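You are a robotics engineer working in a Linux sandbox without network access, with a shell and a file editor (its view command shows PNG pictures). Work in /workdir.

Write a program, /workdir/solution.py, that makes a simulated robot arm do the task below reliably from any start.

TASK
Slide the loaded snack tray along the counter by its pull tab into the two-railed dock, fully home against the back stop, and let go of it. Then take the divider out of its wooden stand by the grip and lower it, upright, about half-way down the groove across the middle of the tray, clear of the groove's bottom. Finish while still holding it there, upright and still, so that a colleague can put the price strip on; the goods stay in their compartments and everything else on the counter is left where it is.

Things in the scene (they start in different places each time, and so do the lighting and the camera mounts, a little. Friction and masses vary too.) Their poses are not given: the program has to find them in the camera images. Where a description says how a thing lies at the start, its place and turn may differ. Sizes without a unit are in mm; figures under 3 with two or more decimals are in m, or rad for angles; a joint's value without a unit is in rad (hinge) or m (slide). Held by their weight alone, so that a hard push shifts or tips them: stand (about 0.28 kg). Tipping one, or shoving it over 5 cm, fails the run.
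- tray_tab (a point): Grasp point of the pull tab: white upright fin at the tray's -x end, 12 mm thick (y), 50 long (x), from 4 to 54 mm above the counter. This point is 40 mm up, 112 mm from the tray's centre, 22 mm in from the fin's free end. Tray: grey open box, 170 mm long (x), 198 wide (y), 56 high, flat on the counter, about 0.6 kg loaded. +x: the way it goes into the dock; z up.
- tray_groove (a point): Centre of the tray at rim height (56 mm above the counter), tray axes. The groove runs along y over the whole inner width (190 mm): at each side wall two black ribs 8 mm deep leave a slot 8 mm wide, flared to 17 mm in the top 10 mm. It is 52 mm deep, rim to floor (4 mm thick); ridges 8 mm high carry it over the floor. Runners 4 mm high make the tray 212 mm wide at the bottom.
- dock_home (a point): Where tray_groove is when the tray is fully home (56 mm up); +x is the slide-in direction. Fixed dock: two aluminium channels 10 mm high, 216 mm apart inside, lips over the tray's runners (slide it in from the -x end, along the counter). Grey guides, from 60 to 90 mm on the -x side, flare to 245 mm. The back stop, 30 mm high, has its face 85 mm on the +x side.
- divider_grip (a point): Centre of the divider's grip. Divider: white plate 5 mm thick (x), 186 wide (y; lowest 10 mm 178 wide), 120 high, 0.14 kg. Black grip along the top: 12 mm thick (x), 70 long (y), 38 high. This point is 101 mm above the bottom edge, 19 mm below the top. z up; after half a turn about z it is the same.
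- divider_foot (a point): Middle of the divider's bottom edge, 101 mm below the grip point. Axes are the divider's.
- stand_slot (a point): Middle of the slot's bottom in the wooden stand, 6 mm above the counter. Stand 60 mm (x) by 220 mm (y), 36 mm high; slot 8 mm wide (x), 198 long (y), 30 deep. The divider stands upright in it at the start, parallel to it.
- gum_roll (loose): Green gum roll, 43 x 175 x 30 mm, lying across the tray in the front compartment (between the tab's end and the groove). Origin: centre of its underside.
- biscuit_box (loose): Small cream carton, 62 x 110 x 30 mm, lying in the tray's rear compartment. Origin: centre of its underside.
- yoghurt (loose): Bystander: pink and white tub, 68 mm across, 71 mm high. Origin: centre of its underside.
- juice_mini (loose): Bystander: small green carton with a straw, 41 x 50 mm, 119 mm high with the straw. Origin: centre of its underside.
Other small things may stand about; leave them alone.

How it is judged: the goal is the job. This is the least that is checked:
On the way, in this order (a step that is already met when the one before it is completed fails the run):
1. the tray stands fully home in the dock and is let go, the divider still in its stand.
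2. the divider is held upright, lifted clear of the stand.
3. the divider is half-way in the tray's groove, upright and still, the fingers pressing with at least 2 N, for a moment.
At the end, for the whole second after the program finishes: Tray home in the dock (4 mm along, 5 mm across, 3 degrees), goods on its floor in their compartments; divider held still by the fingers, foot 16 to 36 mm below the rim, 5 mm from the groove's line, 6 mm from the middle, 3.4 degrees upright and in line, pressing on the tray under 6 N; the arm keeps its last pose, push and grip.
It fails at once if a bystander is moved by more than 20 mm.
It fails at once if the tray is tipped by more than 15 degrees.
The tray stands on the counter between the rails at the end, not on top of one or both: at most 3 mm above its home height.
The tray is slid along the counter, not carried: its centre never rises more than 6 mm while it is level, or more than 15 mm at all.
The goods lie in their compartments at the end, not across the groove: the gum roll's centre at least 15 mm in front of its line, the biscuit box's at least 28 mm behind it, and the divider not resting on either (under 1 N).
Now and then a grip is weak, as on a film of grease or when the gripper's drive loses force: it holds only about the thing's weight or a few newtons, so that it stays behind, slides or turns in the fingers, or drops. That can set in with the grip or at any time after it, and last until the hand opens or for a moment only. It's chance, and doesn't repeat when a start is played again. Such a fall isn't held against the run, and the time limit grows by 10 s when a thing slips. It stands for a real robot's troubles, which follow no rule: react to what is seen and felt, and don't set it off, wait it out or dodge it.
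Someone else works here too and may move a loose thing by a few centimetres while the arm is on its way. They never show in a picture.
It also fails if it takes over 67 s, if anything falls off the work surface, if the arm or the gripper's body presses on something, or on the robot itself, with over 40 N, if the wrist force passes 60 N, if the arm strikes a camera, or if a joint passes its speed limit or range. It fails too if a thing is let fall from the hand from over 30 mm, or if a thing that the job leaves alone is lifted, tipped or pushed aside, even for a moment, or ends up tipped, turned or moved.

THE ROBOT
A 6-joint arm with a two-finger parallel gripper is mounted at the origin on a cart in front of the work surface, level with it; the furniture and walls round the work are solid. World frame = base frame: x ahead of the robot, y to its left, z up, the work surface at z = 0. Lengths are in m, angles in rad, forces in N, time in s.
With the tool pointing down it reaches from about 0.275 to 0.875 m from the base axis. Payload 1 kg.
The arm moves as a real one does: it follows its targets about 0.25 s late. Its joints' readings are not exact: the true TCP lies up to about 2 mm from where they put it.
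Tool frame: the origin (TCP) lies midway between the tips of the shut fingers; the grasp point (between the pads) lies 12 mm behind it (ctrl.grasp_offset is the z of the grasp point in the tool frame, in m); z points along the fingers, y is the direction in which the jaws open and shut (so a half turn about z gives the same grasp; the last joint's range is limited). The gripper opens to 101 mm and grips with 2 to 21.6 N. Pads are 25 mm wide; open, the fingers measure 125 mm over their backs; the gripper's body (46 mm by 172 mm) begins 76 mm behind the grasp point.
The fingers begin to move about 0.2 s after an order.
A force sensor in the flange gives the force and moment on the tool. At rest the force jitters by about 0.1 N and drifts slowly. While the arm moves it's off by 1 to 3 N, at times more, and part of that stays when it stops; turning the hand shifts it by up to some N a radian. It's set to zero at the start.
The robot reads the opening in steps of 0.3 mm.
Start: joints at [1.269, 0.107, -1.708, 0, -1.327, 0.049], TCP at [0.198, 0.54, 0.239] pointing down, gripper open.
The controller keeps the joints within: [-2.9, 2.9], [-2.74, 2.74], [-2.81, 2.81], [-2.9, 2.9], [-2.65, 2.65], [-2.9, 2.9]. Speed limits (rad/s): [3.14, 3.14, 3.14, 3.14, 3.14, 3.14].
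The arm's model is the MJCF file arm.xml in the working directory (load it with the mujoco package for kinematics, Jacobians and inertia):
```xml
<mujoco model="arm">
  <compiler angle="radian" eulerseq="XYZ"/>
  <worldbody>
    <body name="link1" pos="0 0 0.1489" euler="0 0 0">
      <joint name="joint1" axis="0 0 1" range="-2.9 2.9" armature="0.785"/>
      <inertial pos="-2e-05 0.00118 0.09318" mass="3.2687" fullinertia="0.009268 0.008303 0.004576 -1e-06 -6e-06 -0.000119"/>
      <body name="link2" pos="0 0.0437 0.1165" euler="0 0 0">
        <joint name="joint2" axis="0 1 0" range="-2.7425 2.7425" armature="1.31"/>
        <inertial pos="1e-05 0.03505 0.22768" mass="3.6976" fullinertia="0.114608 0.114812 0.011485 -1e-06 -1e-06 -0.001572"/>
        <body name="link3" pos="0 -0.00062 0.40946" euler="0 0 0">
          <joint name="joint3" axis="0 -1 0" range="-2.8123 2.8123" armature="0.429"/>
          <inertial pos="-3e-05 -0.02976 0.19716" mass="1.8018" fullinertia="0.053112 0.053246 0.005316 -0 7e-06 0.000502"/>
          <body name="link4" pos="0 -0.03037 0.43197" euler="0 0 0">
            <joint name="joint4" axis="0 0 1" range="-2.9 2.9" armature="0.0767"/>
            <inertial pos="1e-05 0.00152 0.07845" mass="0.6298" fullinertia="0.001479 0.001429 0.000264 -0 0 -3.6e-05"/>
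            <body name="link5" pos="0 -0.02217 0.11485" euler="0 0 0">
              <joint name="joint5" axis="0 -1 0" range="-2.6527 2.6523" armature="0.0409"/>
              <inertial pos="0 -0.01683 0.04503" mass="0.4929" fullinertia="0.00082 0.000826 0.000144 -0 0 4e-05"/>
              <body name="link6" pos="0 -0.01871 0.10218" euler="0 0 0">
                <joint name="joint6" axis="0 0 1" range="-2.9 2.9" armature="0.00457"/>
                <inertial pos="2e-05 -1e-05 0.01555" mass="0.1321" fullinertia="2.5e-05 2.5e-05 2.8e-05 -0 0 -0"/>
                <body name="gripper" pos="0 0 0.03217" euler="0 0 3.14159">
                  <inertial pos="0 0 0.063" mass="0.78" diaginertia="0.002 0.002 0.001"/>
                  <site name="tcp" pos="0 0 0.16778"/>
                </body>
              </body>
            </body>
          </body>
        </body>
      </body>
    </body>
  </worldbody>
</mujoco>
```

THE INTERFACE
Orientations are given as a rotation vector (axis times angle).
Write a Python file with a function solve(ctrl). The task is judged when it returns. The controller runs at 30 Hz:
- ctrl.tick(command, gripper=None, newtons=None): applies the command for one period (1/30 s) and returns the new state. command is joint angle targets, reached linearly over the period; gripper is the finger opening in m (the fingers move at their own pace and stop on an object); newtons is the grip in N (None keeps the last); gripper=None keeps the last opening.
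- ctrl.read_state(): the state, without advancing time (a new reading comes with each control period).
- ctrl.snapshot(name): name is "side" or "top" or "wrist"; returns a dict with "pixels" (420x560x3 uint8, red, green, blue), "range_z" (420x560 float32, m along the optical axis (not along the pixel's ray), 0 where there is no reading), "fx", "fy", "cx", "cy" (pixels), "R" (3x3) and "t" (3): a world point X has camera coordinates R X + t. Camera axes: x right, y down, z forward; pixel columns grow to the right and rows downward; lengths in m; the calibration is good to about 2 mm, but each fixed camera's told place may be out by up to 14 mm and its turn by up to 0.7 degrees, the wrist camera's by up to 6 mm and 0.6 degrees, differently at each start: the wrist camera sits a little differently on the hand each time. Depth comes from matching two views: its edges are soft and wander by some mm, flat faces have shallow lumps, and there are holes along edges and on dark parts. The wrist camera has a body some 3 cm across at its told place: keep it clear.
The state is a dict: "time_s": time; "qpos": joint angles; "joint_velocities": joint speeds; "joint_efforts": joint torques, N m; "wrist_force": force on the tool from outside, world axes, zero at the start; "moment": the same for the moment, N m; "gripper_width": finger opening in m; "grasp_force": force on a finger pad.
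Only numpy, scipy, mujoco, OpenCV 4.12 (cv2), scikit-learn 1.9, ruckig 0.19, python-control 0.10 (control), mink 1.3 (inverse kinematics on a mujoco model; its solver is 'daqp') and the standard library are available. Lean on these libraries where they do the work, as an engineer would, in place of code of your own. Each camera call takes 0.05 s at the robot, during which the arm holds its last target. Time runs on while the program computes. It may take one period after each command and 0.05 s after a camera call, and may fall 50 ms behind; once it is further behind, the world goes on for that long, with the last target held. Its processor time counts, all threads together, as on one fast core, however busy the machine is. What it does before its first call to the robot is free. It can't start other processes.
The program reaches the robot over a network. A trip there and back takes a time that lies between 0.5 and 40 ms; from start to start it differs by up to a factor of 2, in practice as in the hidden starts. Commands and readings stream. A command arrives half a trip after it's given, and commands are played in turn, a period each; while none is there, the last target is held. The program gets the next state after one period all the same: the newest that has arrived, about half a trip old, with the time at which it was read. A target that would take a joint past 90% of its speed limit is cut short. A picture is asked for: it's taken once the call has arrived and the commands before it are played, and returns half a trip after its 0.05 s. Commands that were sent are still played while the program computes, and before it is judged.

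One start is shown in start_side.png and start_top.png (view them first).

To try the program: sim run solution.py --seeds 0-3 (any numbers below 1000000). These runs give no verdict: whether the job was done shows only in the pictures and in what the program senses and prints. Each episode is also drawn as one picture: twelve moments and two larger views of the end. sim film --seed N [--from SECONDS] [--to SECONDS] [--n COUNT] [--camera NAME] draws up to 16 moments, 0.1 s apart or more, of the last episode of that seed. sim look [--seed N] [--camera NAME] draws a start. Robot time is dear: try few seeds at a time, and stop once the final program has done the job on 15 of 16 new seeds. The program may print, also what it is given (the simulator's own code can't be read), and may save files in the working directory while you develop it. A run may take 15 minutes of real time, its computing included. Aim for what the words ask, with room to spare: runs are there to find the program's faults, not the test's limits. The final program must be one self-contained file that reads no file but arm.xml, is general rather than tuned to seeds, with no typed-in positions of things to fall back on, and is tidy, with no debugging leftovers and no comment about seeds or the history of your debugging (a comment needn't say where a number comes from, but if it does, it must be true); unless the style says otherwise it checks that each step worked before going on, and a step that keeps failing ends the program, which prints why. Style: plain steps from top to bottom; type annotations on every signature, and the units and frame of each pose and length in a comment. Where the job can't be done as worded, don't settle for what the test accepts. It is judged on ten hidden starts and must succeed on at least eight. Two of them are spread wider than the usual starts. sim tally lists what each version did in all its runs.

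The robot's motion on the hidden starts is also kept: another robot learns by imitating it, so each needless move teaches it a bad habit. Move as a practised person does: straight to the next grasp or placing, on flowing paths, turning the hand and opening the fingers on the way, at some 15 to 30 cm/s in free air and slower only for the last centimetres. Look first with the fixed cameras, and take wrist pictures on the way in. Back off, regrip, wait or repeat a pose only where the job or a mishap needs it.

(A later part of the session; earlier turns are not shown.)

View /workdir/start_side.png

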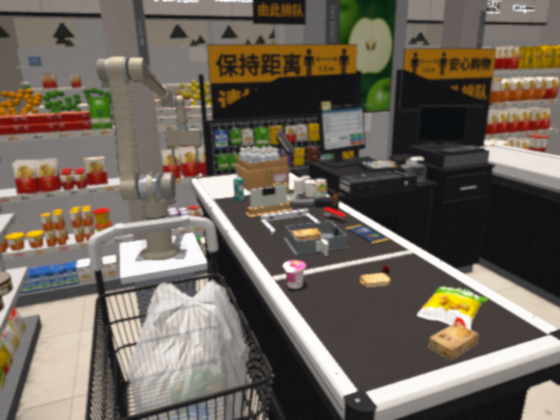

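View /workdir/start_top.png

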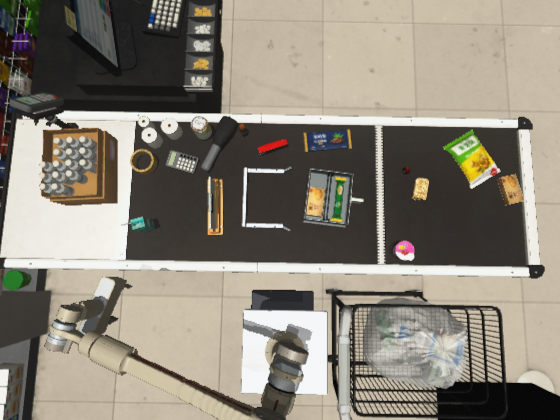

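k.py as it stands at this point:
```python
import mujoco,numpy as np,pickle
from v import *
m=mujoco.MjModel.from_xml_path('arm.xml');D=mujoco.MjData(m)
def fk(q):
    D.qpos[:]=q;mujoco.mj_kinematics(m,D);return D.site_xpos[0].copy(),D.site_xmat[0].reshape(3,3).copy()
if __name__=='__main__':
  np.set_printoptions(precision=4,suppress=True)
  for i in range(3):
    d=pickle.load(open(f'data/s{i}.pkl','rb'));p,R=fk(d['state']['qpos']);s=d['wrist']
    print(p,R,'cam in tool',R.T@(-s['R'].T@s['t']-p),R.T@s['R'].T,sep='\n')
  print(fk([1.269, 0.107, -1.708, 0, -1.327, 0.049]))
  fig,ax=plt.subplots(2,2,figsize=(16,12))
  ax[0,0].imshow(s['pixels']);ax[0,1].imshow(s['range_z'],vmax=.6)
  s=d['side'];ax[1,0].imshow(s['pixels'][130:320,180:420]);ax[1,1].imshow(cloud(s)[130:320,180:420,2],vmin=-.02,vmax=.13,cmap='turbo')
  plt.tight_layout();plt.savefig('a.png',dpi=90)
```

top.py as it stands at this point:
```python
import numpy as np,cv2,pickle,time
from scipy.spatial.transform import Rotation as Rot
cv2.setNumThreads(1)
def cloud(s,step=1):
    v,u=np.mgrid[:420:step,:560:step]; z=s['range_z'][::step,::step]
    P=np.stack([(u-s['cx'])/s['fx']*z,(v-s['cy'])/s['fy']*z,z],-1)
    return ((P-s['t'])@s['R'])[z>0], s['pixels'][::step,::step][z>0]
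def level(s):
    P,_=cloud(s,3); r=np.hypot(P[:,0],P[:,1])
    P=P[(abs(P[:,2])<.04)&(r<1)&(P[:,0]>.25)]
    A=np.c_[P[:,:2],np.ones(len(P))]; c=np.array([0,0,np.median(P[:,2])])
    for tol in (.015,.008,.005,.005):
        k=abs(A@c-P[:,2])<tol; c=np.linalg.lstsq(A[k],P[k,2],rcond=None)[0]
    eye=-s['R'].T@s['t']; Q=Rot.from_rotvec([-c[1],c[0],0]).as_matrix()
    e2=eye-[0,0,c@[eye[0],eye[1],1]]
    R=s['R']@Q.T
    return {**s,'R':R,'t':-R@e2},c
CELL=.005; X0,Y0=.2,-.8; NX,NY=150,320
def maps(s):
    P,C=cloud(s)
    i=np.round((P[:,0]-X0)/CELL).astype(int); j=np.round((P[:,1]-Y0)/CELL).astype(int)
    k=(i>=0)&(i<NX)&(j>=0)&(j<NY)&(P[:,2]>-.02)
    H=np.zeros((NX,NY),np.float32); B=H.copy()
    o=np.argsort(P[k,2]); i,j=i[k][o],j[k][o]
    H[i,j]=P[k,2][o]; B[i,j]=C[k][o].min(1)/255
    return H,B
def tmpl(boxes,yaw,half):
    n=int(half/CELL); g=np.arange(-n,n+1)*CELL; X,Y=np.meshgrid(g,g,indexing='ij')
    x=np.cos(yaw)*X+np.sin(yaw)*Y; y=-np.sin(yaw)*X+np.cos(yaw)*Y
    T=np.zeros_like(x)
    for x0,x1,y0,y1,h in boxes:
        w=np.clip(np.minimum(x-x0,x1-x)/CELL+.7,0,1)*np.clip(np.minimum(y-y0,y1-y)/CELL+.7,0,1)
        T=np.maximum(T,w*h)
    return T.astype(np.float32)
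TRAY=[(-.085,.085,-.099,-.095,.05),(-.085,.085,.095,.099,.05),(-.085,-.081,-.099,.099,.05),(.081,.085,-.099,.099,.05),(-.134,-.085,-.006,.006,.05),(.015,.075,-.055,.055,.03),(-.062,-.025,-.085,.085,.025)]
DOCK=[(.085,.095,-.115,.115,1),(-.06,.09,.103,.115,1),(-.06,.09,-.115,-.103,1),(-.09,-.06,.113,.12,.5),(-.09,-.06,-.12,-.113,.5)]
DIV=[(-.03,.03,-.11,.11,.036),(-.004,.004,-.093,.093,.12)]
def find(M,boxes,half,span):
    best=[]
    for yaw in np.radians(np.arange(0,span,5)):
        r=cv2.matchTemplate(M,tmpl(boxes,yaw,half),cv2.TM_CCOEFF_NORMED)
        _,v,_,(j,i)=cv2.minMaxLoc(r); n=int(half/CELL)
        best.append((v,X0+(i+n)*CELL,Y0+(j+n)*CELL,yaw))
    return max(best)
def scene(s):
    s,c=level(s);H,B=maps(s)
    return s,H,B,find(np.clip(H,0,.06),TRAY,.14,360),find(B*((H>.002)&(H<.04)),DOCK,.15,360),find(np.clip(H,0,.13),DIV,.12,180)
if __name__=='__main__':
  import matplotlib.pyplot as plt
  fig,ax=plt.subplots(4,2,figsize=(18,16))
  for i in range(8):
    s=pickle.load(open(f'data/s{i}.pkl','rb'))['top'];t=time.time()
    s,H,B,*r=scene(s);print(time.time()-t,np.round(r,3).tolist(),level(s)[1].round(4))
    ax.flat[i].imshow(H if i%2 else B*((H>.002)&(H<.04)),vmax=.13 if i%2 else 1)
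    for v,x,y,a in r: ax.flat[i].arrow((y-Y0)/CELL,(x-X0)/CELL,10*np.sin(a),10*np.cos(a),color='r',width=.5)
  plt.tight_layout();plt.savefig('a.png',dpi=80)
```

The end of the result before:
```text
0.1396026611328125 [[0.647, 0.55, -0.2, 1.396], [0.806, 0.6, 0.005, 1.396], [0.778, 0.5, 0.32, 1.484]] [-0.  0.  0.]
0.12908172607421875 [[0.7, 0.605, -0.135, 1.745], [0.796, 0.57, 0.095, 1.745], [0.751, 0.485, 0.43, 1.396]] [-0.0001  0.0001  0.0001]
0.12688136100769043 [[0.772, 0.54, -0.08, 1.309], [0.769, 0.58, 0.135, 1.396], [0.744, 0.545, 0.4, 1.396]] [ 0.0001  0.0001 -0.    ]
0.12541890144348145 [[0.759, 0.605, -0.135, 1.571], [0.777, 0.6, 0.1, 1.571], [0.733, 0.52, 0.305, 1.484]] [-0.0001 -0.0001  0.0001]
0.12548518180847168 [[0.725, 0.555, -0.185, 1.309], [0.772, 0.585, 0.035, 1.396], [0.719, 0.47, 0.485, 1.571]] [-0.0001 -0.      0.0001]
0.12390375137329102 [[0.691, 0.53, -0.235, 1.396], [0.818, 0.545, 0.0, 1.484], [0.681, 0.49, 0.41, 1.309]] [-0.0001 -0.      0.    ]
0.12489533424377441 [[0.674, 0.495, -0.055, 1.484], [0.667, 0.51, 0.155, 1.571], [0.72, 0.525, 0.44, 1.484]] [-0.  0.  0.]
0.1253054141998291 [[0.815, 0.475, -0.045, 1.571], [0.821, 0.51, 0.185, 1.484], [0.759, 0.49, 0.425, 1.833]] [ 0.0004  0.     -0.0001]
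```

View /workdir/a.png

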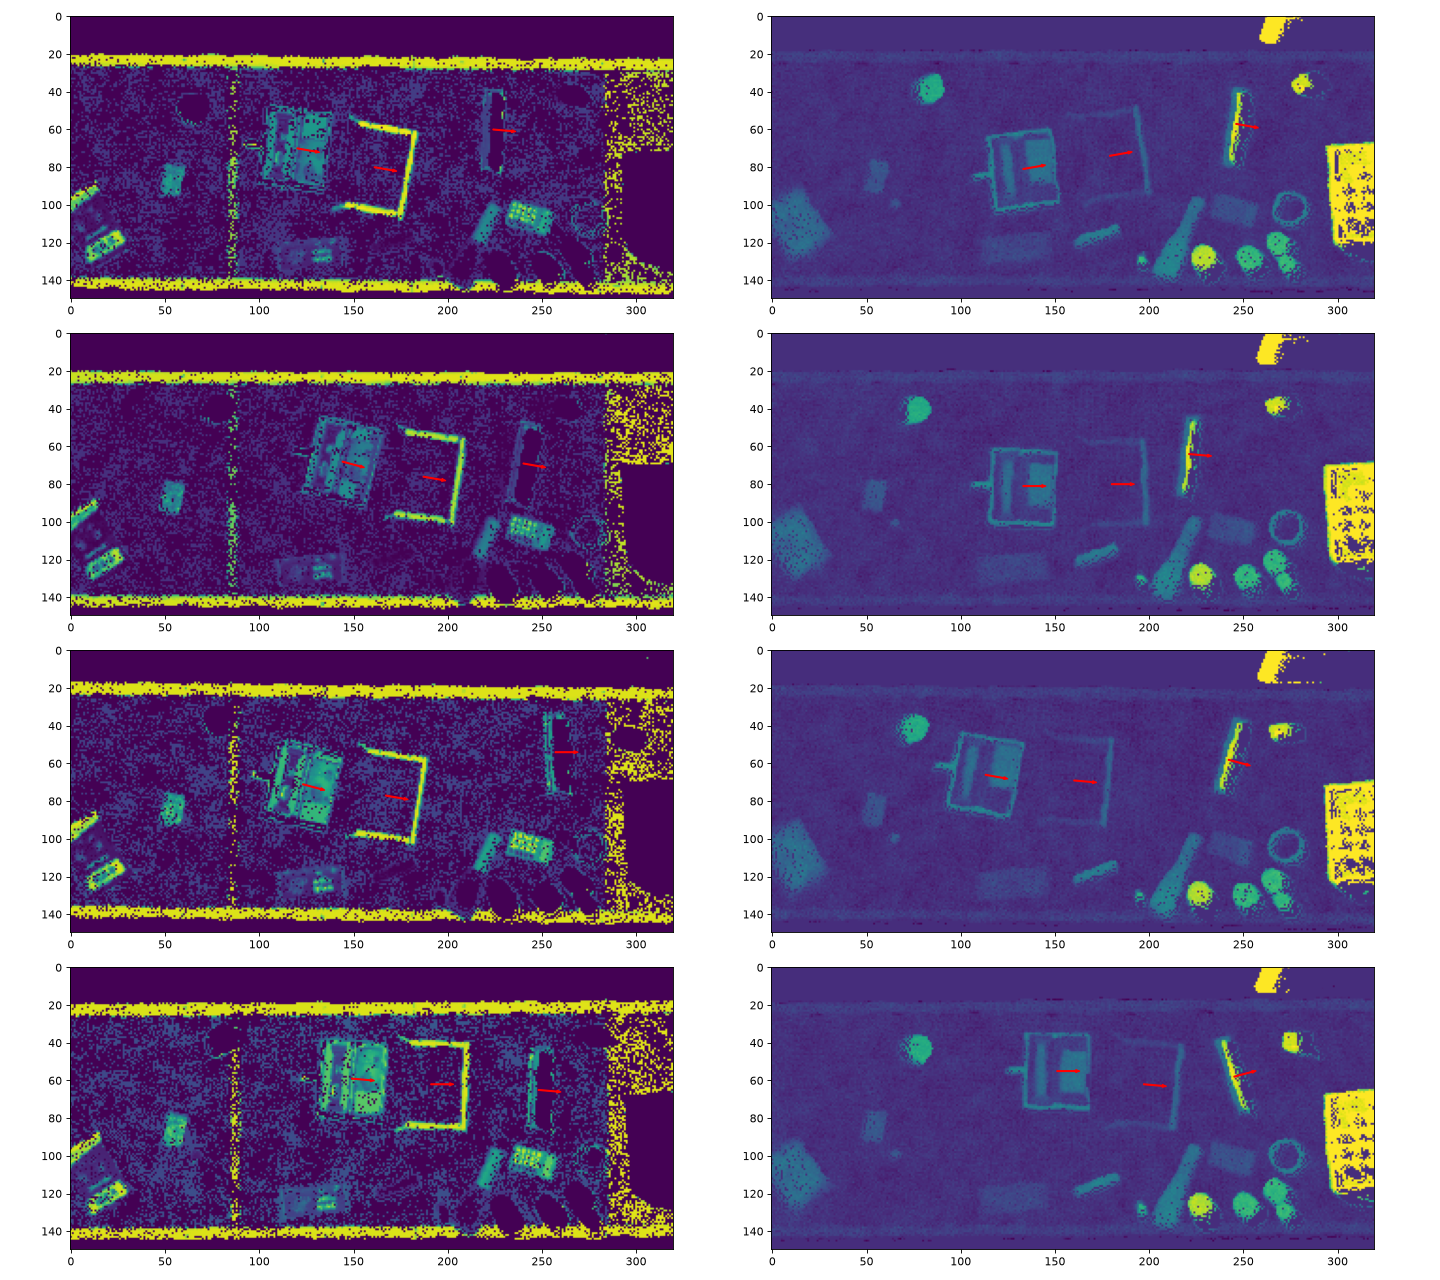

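```bash
cd /workdir; cat > survey.py <<'E'
import mujoco,time
exec(open('top.py').read().split("if __name__")[0])
m=mujoco.MjModel.from_xml_path('arm.xml');D=mujoco.MjData(m)
def fk(q):
    D.qpos[:]=q;mujoco.mj_kinematics(m,D);mujoco.mj_comPos(m,D);return D.site_xpos[0].copy(),D.site_xmat[0].reshape(3,3).copy()
def down(a): return np.array([[np.cos(a),np.sin(a),0],[np.sin(a),-np.cos(a),0],[0,0,-1]])
def ik(p,R,q):
    q=q.copy();J=np.zeros((6,6))
    for _ in range(5):
        a,B=fk(q);mujoco.mj_jacSite(m,D,J[:3],J[3:],0)
        q+=np.linalg.solve(J,np.r_[p-a,Rot.from_matrix(R@B.T).as_rotvec()])
    return q
def solve(ctrl):
    s,H,B,tr,dk,dv=scene(ctrl.snapshot('top'))
    q=np.array([1.269, 0.107, -1.708, 0, -1.327, 0.049]);p,R=fk(q);cur=np.r_[p,np.arctan2(R[1,0],R[0,0])]
    log=[];pics=[]
    def go(t,T,g,mid=False):
        nonlocal q,cur
        t=np.array(t);n=int(T*30)
        for i in range(1,n+26):
            u=min(i/n,1);u=u**3*(10-15*u+6*u*u);x=cur+(t-cur)*u
            q=ik(x[:3],down(x[3]),q);st=ctrl.tick(q,g);log.append((q,st))
            if mid and i==n//2: a=ctrl.read_state();pics.append((ctrl.snapshot('wrist'),a,ctrl.read_state()))
        cur=t;a=ctrl.read_state();pics.append((ctrl.snapshot('wrist'),a,ctrl.read_state()))
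    def at(o,dx,z,da=0): return [o[1]+dx*np.cos(o[3]),o[2]+dx*np.sin(o[3]),z,o[3]+da]
    go(at(dk,0,.22),2.5,.1,True)
    go(at(tr,0,.2),1.5,.04,True)
    go(at(tr,-.112,.09),1.5,.04,True)
    go(at(tr,0,.22,-np.pi/2),2,.04)
    go(at(dv,0,.22,-np.pi/2),2,.04,True)
    go(at(dv,0,.15,-np.pi/2),1,.04)
    go(at(dv,0,.2,-np.pi/2),1,.0)
    f='data/sv_%d.pkl'%(tr[1]*1000);pickle.dump((log,pics,tr,dk,dv),open(f,'wb'));print(f)
E
sim run survey.py --seeds 0-2
```

```text
seed 0: ran (19.75 s, 0.13 s of it while the program computed)
  peaks (forces smoothed over 0.04 s; joint_speed as a share of its limit): {'wrist_N': 1.76, 'joint_speed': 0.5}
  printed:
    data/sv_550.pkl
seed 1: ran (19.67 s, 0.12 s of it while the program computed)
  peaks (forces smoothed over 0.04 s; joint_speed as a share of its limit): {'wrist_N': 1.77, 'joint_speed': 0.49}
  printed:
    data/sv_605.pkl
seed 2: ran (19.7 s, 0.13 s of it while the program computed)
  peaks (forces smoothed over 0.04 s; joint_speed as a share of its limit): {'wrist_N': 1.48, 'joint_speed': 0.51}
  printed:
    data/sv_540.pkl
seed 0 drawn, picture: /workdir/pics/film_11_0.png
seed 1 drawn, picture: /workdir/pics/film_11_1.png
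seed 2 drawn, picture: /workdir/pics/film_11_2.png
3 run
```

```bash
cd /workdir; cat > v2.py <<'E'
from k import *
from scipy.spatial.transform import Rotation as Rot
np.set_printoptions(precision=4,suppress=True,linewidth=150)
log,pics,*_=pickle.load(open('data/sv_550.pkl','rb'))
fig,ax=plt.subplots(4,3,figsize=(18,18))
for a,(s,x,y) in zip(ax.flat,pics[:11]):
    a.imshow(s['pixels']);a.axis('off')
    for st in (x,y):
      p,R=fk(st['qpos']);print(round(st['time_s'],3),R.T@(-s['R'].T@s['t']-p),end=' ')
    print()
plt.tight_layout();plt.savefig('a.png',dpi=100)
fig,ax=plt.subplots(4,3,figsize=(18,18))
for a,(s,x,y) in zip(ax.flat,pics[:11]): a.imshow(cloud(s)[...,2],vmin=-.01,vmax=.13,cmap='turbo');a.axis('off')
plt.tight_layout();plt.savefig('b.png',dpi=100)
t=np.array([s['time_s'] for q,s in log]);C=np.array([q for q,s in log]);Q=np.array([s['qpos'] for q,s in log]);E=np.array([s['joint_efforts'] for q,s in log]);F=np.array([s['wrist_force'] for q,s in log]);M=np.array([s['moment'] for q,s in log])
fig,ax=plt.subplots(5,1,figsize=(16,16));ax[0].plot(t,C,'--');ax[0].set_prop_cycle(None);ax[0].plot(t,Q);ax[1].plot(t,C-Q);ax[1].set_ylim(-.03,.03);ax[1].grid();ax[2].plot(t,F);ax[3].plot(t,M);ax[4].plot(t,[s['gripper_width'] for q,s in log])
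plt.tight_layout();plt.savefig('c.png',dpi=80)
E
python v2.py
```

View /workdir/a.png

View /workdir/b.png

View /workdir/c.png

```text
1.433 [ 0.0612 -0.0102 -0.1472] 1.517 [ 0.0834 -0.0402 -0.1481] 
3.617 [ 0.0698 -0.0221 -0.1475] 3.692 [ 0.0699 -0.0221 -0.1475] 
4.425 [ 0.0633 -0.0225 -0.1469] 4.508 [ 0.0804 -0.0215 -0.1485] 
6.108 [ 0.0699 -0.0221 -0.1475] 6.192 [ 0.0699 -0.0221 -0.1475] 
6.925 [ 0.0664 -0.0221 -0.144 ] 7.008 [ 0.0754 -0.0221 -0.1531] 
8.608 [ 0.0699 -0.0221 -0.1475] 8.692 [ 0.0699 -0.0221 -0.1475] 
11.525 [ 0.0699 -0.0221 -0.1475] 11.608 [ 0.0699 -0.0221 -0.1475] 
12.608 [ 0.0666 -0.0358 -0.1476] 12.683 [ 0.074  -0.0044 -0.1474] 
14.517 [ 0.0698 -0.0221 -0.1475] 14.6 [ 0.0699 -0.0221 -0.1475] 
16.433 [ 0.0698 -0.0221 -0.1475] 16.517 [ 0.0699 -0.0221 -0.1476] 
18.35 [ 0.0699 -0.0221 -0.1475] 18.433 [ 0.0699 -0.0221 -0.1475]
```

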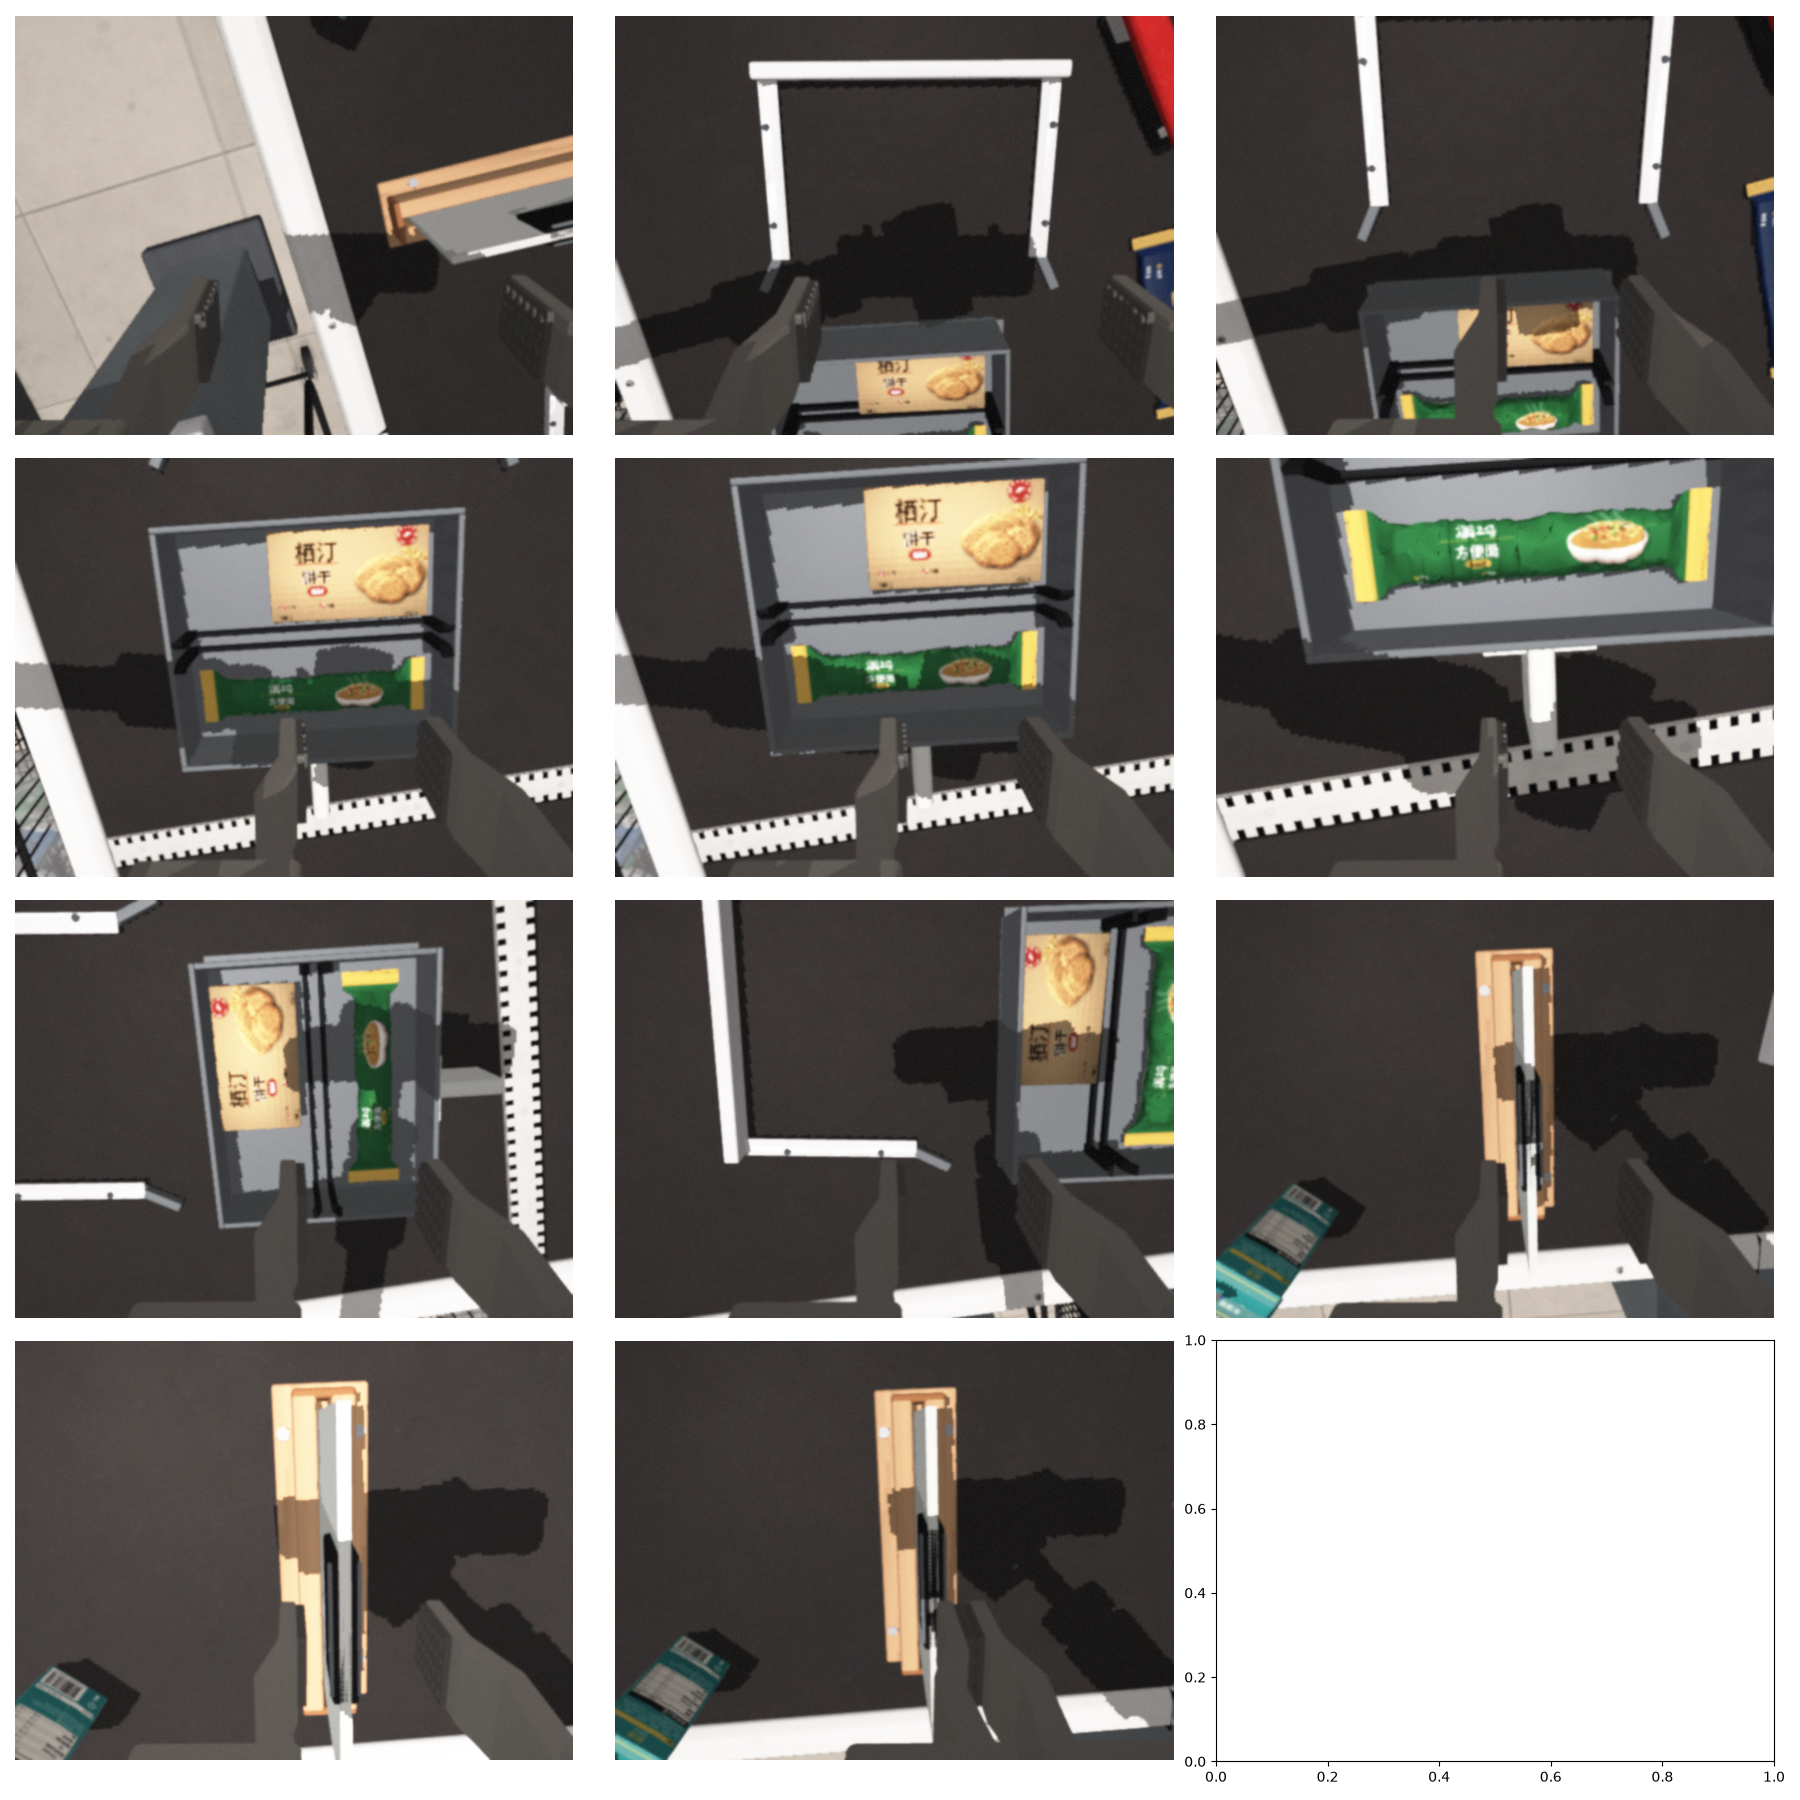

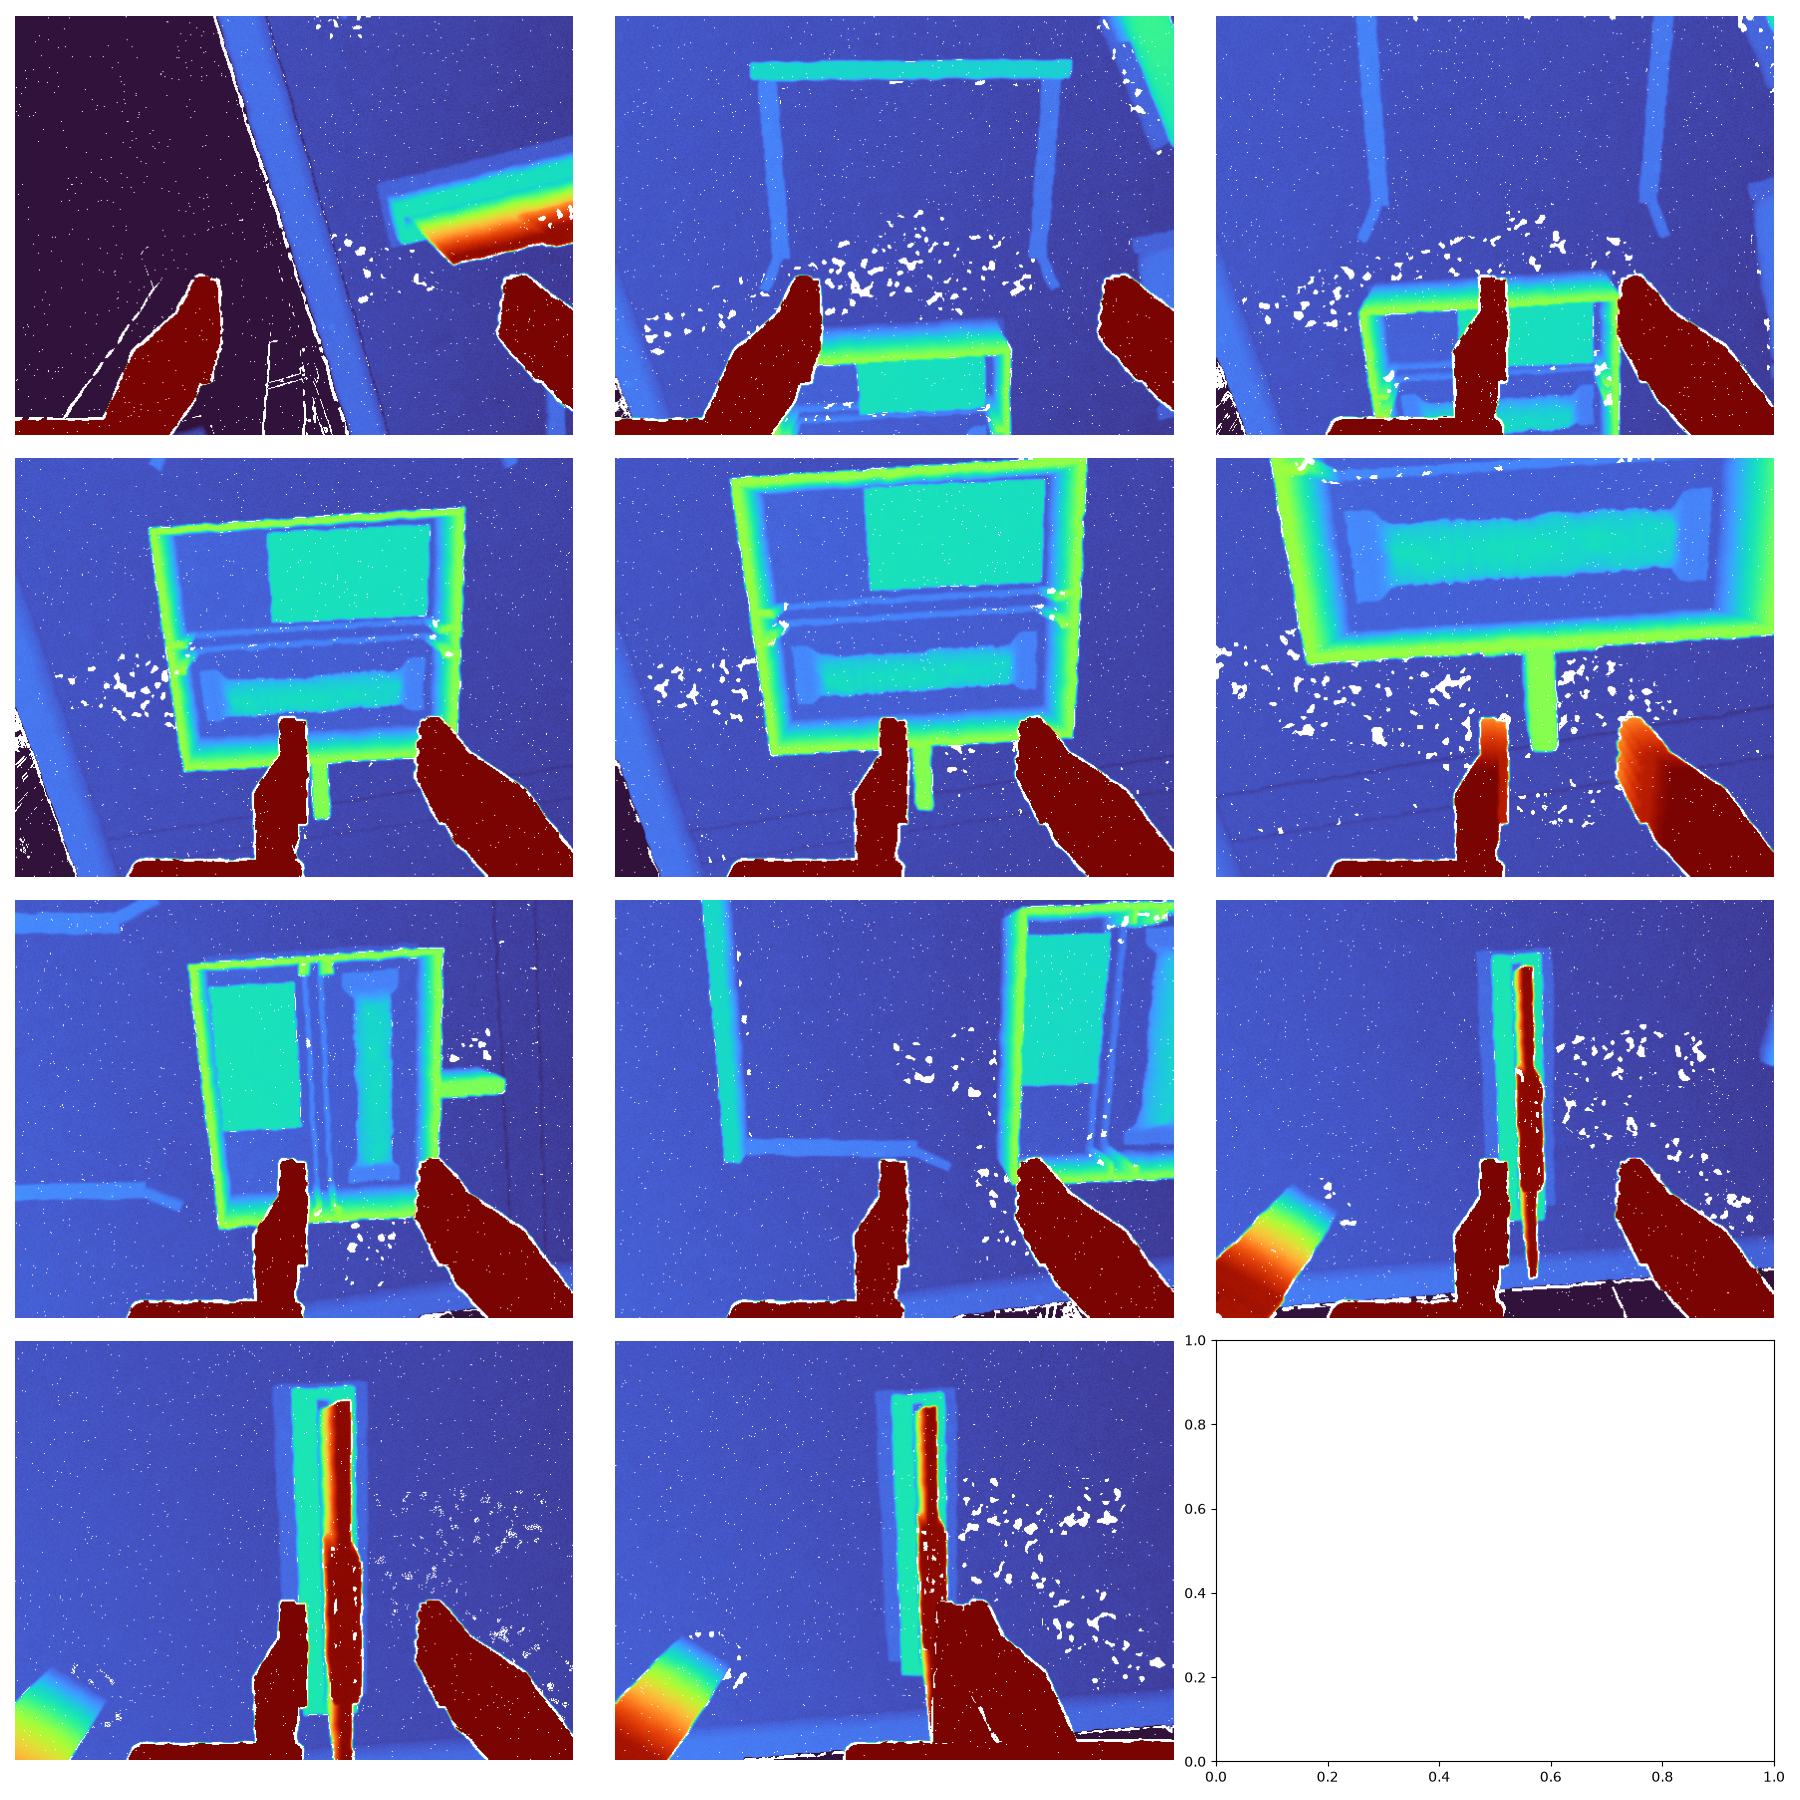

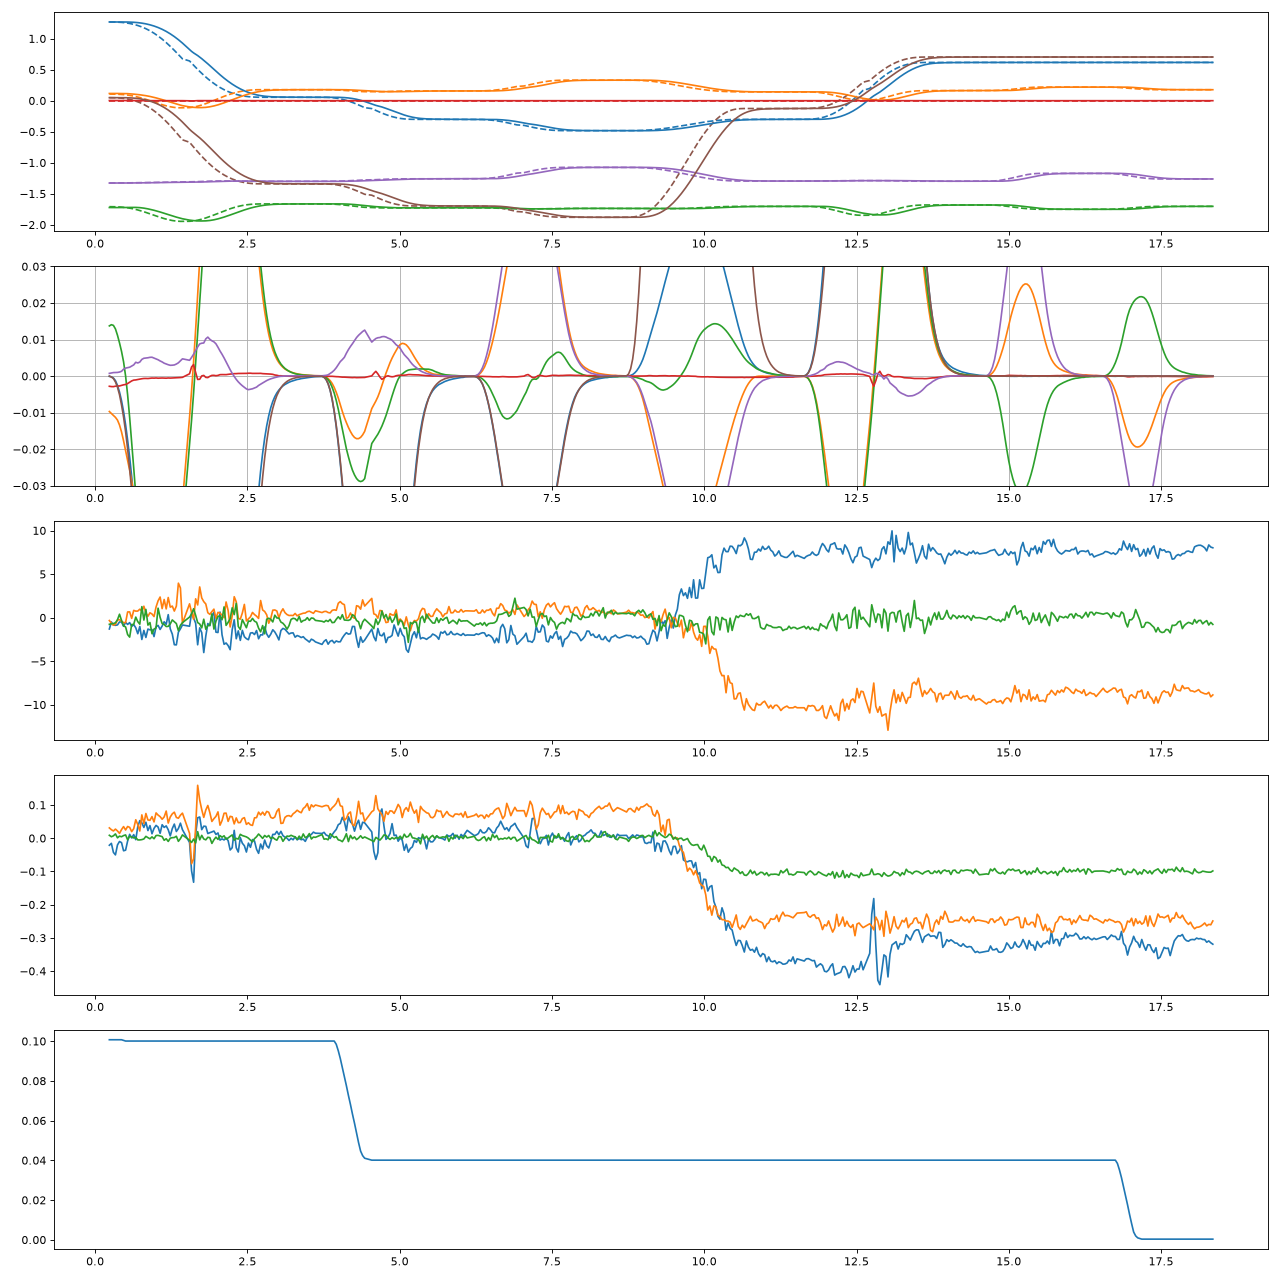

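```bash
cd /workdir; cat > v3.py <<'E'
from k import *
np.set_printoptions(precision=4,suppress=True,linewidth=150)
fig,ax=plt.subplots(3,3,figsize=(20,16))
for r,f in enumerate((550,605,540)):
  log,pics,*_=pickle.load(open(f'data/sv_{f}.pkl','rb'))
  for i in range(11):
    s=pics[i][0];P=cloud(s)[::3,::3].reshape(-1,3);P=P[abs(P[:,2])<.015]
    eye=-s['R'].T@s['t'];A=np.c_[P[:,:2]-eye[:2],np.ones(len(P))];c=np.array([0,0,np.median(P[:,2])])
    for tol in (.008,.004,.002,.0015,.001):
        k=abs(A@c-P[:,2])<tol;c=np.linalg.lstsq(A[k],P[k,2],rcond=None)[0]
    p,R=fk(pics[i][1]['qpos'])
    print(f,i,'eye z %.3f'%eye[2],'tilt tool',np.degrees(R[:2,:2].T@c[:2]).round(2),'z0 %.2f'%(c[2]*1e3),'rms %.2f'%(1e3*np.std((A@c-P[:,2])[k])),k.mean().round(2))
  s,a,_=pics[1];p,R=fk(a['qpos']);T=((cloud(s).reshape(-1,3)-p)@R)*1e3;T=T[(T[:,2]<15)&(T[:,2]>-50)]
  for c,(i,j,k) in enumerate(((1,0,2),(1,2,0),(0,2,1))):
    ax[r,c].scatter(T[:,i],T[:,j],c=T[:,k],s=1,cmap='turbo');ax[r,c].set_aspect(1);ax[r,c].grid()
plt.tight_layout();plt.savefig('a.png',dpi=90)
E
python v3.py
```

View /workdir/a.png

```text
550 0 eye z 0.382 tilt tool [-0.01 -0.81] z0 1.41 rms 0.52 0.61
550 1 eye z 0.368 tilt tool [ 0.14 -0.61] z0 1.58 rms 0.52 0.69
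550 2 eye z 0.363 tilt tool [ 0.13 -0.59] z0 1.56 rms 0.52 0.67
550 3 eye z 0.348 tilt tool [ 0.14 -0.53] z0 1.53 rms 0.51 0.6
550 4 eye z 0.323 tilt tool [ 0.16 -0.52] z0 1.59 rms 0.51 0.56
550 5 eye z 0.238 tilt tool [ 1.12 -0.39] z0 3.93 rms 0.57 0.44
550 6 eye z 0.367 tilt tool [-0.06 -0.81] z0 1.40 rms 0.51 0.62
550 7 eye z 0.369 tilt tool [-0.13 -0.77] z0 1.33 rms 0.51 0.67
550 8 eye z 0.368 tilt tool [-0.26 -0.75] z0 1.12 rms 0.51 0.72
550 9 eye z 0.298 tilt tool [-0.26 -0.75] z0 1.12 rms 0.51 0.79
550 10 eye z 0.347 tilt tool [-0.25 -0.75] z0 1.15 rms 0.51 0.73
605 0 eye z 0.382 tilt tool [-0.03 -0.47] z0 1.02 rms 0.51 0.61
605 1 eye z 0.368 tilt tool [ 0.11 -0.22] z0 1.12 rms 0.51 0.71
605 2 eye z 0.363 tilt tool [ 0.11 -0.19] z0 1.08 rms 0.51 0.71
605 3 eye z 0.348 tilt tool [ 0.1  -0.13] z0 1.08 rms 0.51 0.6
605 4 eye z 0.322 tilt tool [ 0.11 -0.09] z0 1.12 rms 0.50 0.57
605 5 eye z 0.238 tilt tool [1.01 0.08] z0 3.15 rms 0.56 0.46
605 6 eye z 0.368 tilt tool [-0.05 -0.45] z0 1.00 rms 0.52 0.64
605 7 eye z 0.369 tilt tool [-0.13 -0.46] z0 0.87 rms 0.51 0.67
605 8 eye z 0.368 tilt tool [-0.34 -0.37] z0 0.62 rms 0.51 0.73
605 9 eye z 0.298 tilt tool [-0.34 -0.36] z0 0.54 rms 0.51 0.77
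605 10 eye z 0.347 tilt tool [-0.34 -0.36] z0 0.59 rms 0.51 0.73
540 0 eye z 0.381 tilt tool [ 0.11 -0.08] z0 -1.53 rms 0.51 0.59
540 1 eye z 0.368 tilt tool [0.24 0.08] z0 -1.44 rms 0.51 0.69
540 2 eye z 0.363 tilt tool [0.25 0.09] z0 -1.46 rms 0.51 0.67
540 3 eye z 0.348 tilt tool [0.27 0.14] z0 -1.44 rms 0.51 0.59
540 4 eye z 0.323 tilt tool [0.28 0.16] z0 -1.34 rms 0.51 0.54
540 5 eye z 0.238 tilt tool [1.13 0.36] z0 0.77 rms 0.56 0.44
540 6 eye z 0.367 tilt tool [-0.01 -0.06] z0 -1.74 rms 0.52 0.62
540 7 eye z 0.368 tilt tool [-0.07 -0.02] z0 -1.77 rms 0.51 0.62
540 8 eye z 0.368 tilt tool [-0.16  0.01] z0 -1.89 rms 0.52 0.73
540 9 eye z 0.298 tilt tool [-0.15  0.02] z0 -1.74 rms 0.50 0.8
540 10 eye z 0.347 tilt tool [-0.16  0.01] z0 -1.86 rms 0.52 0.75
```

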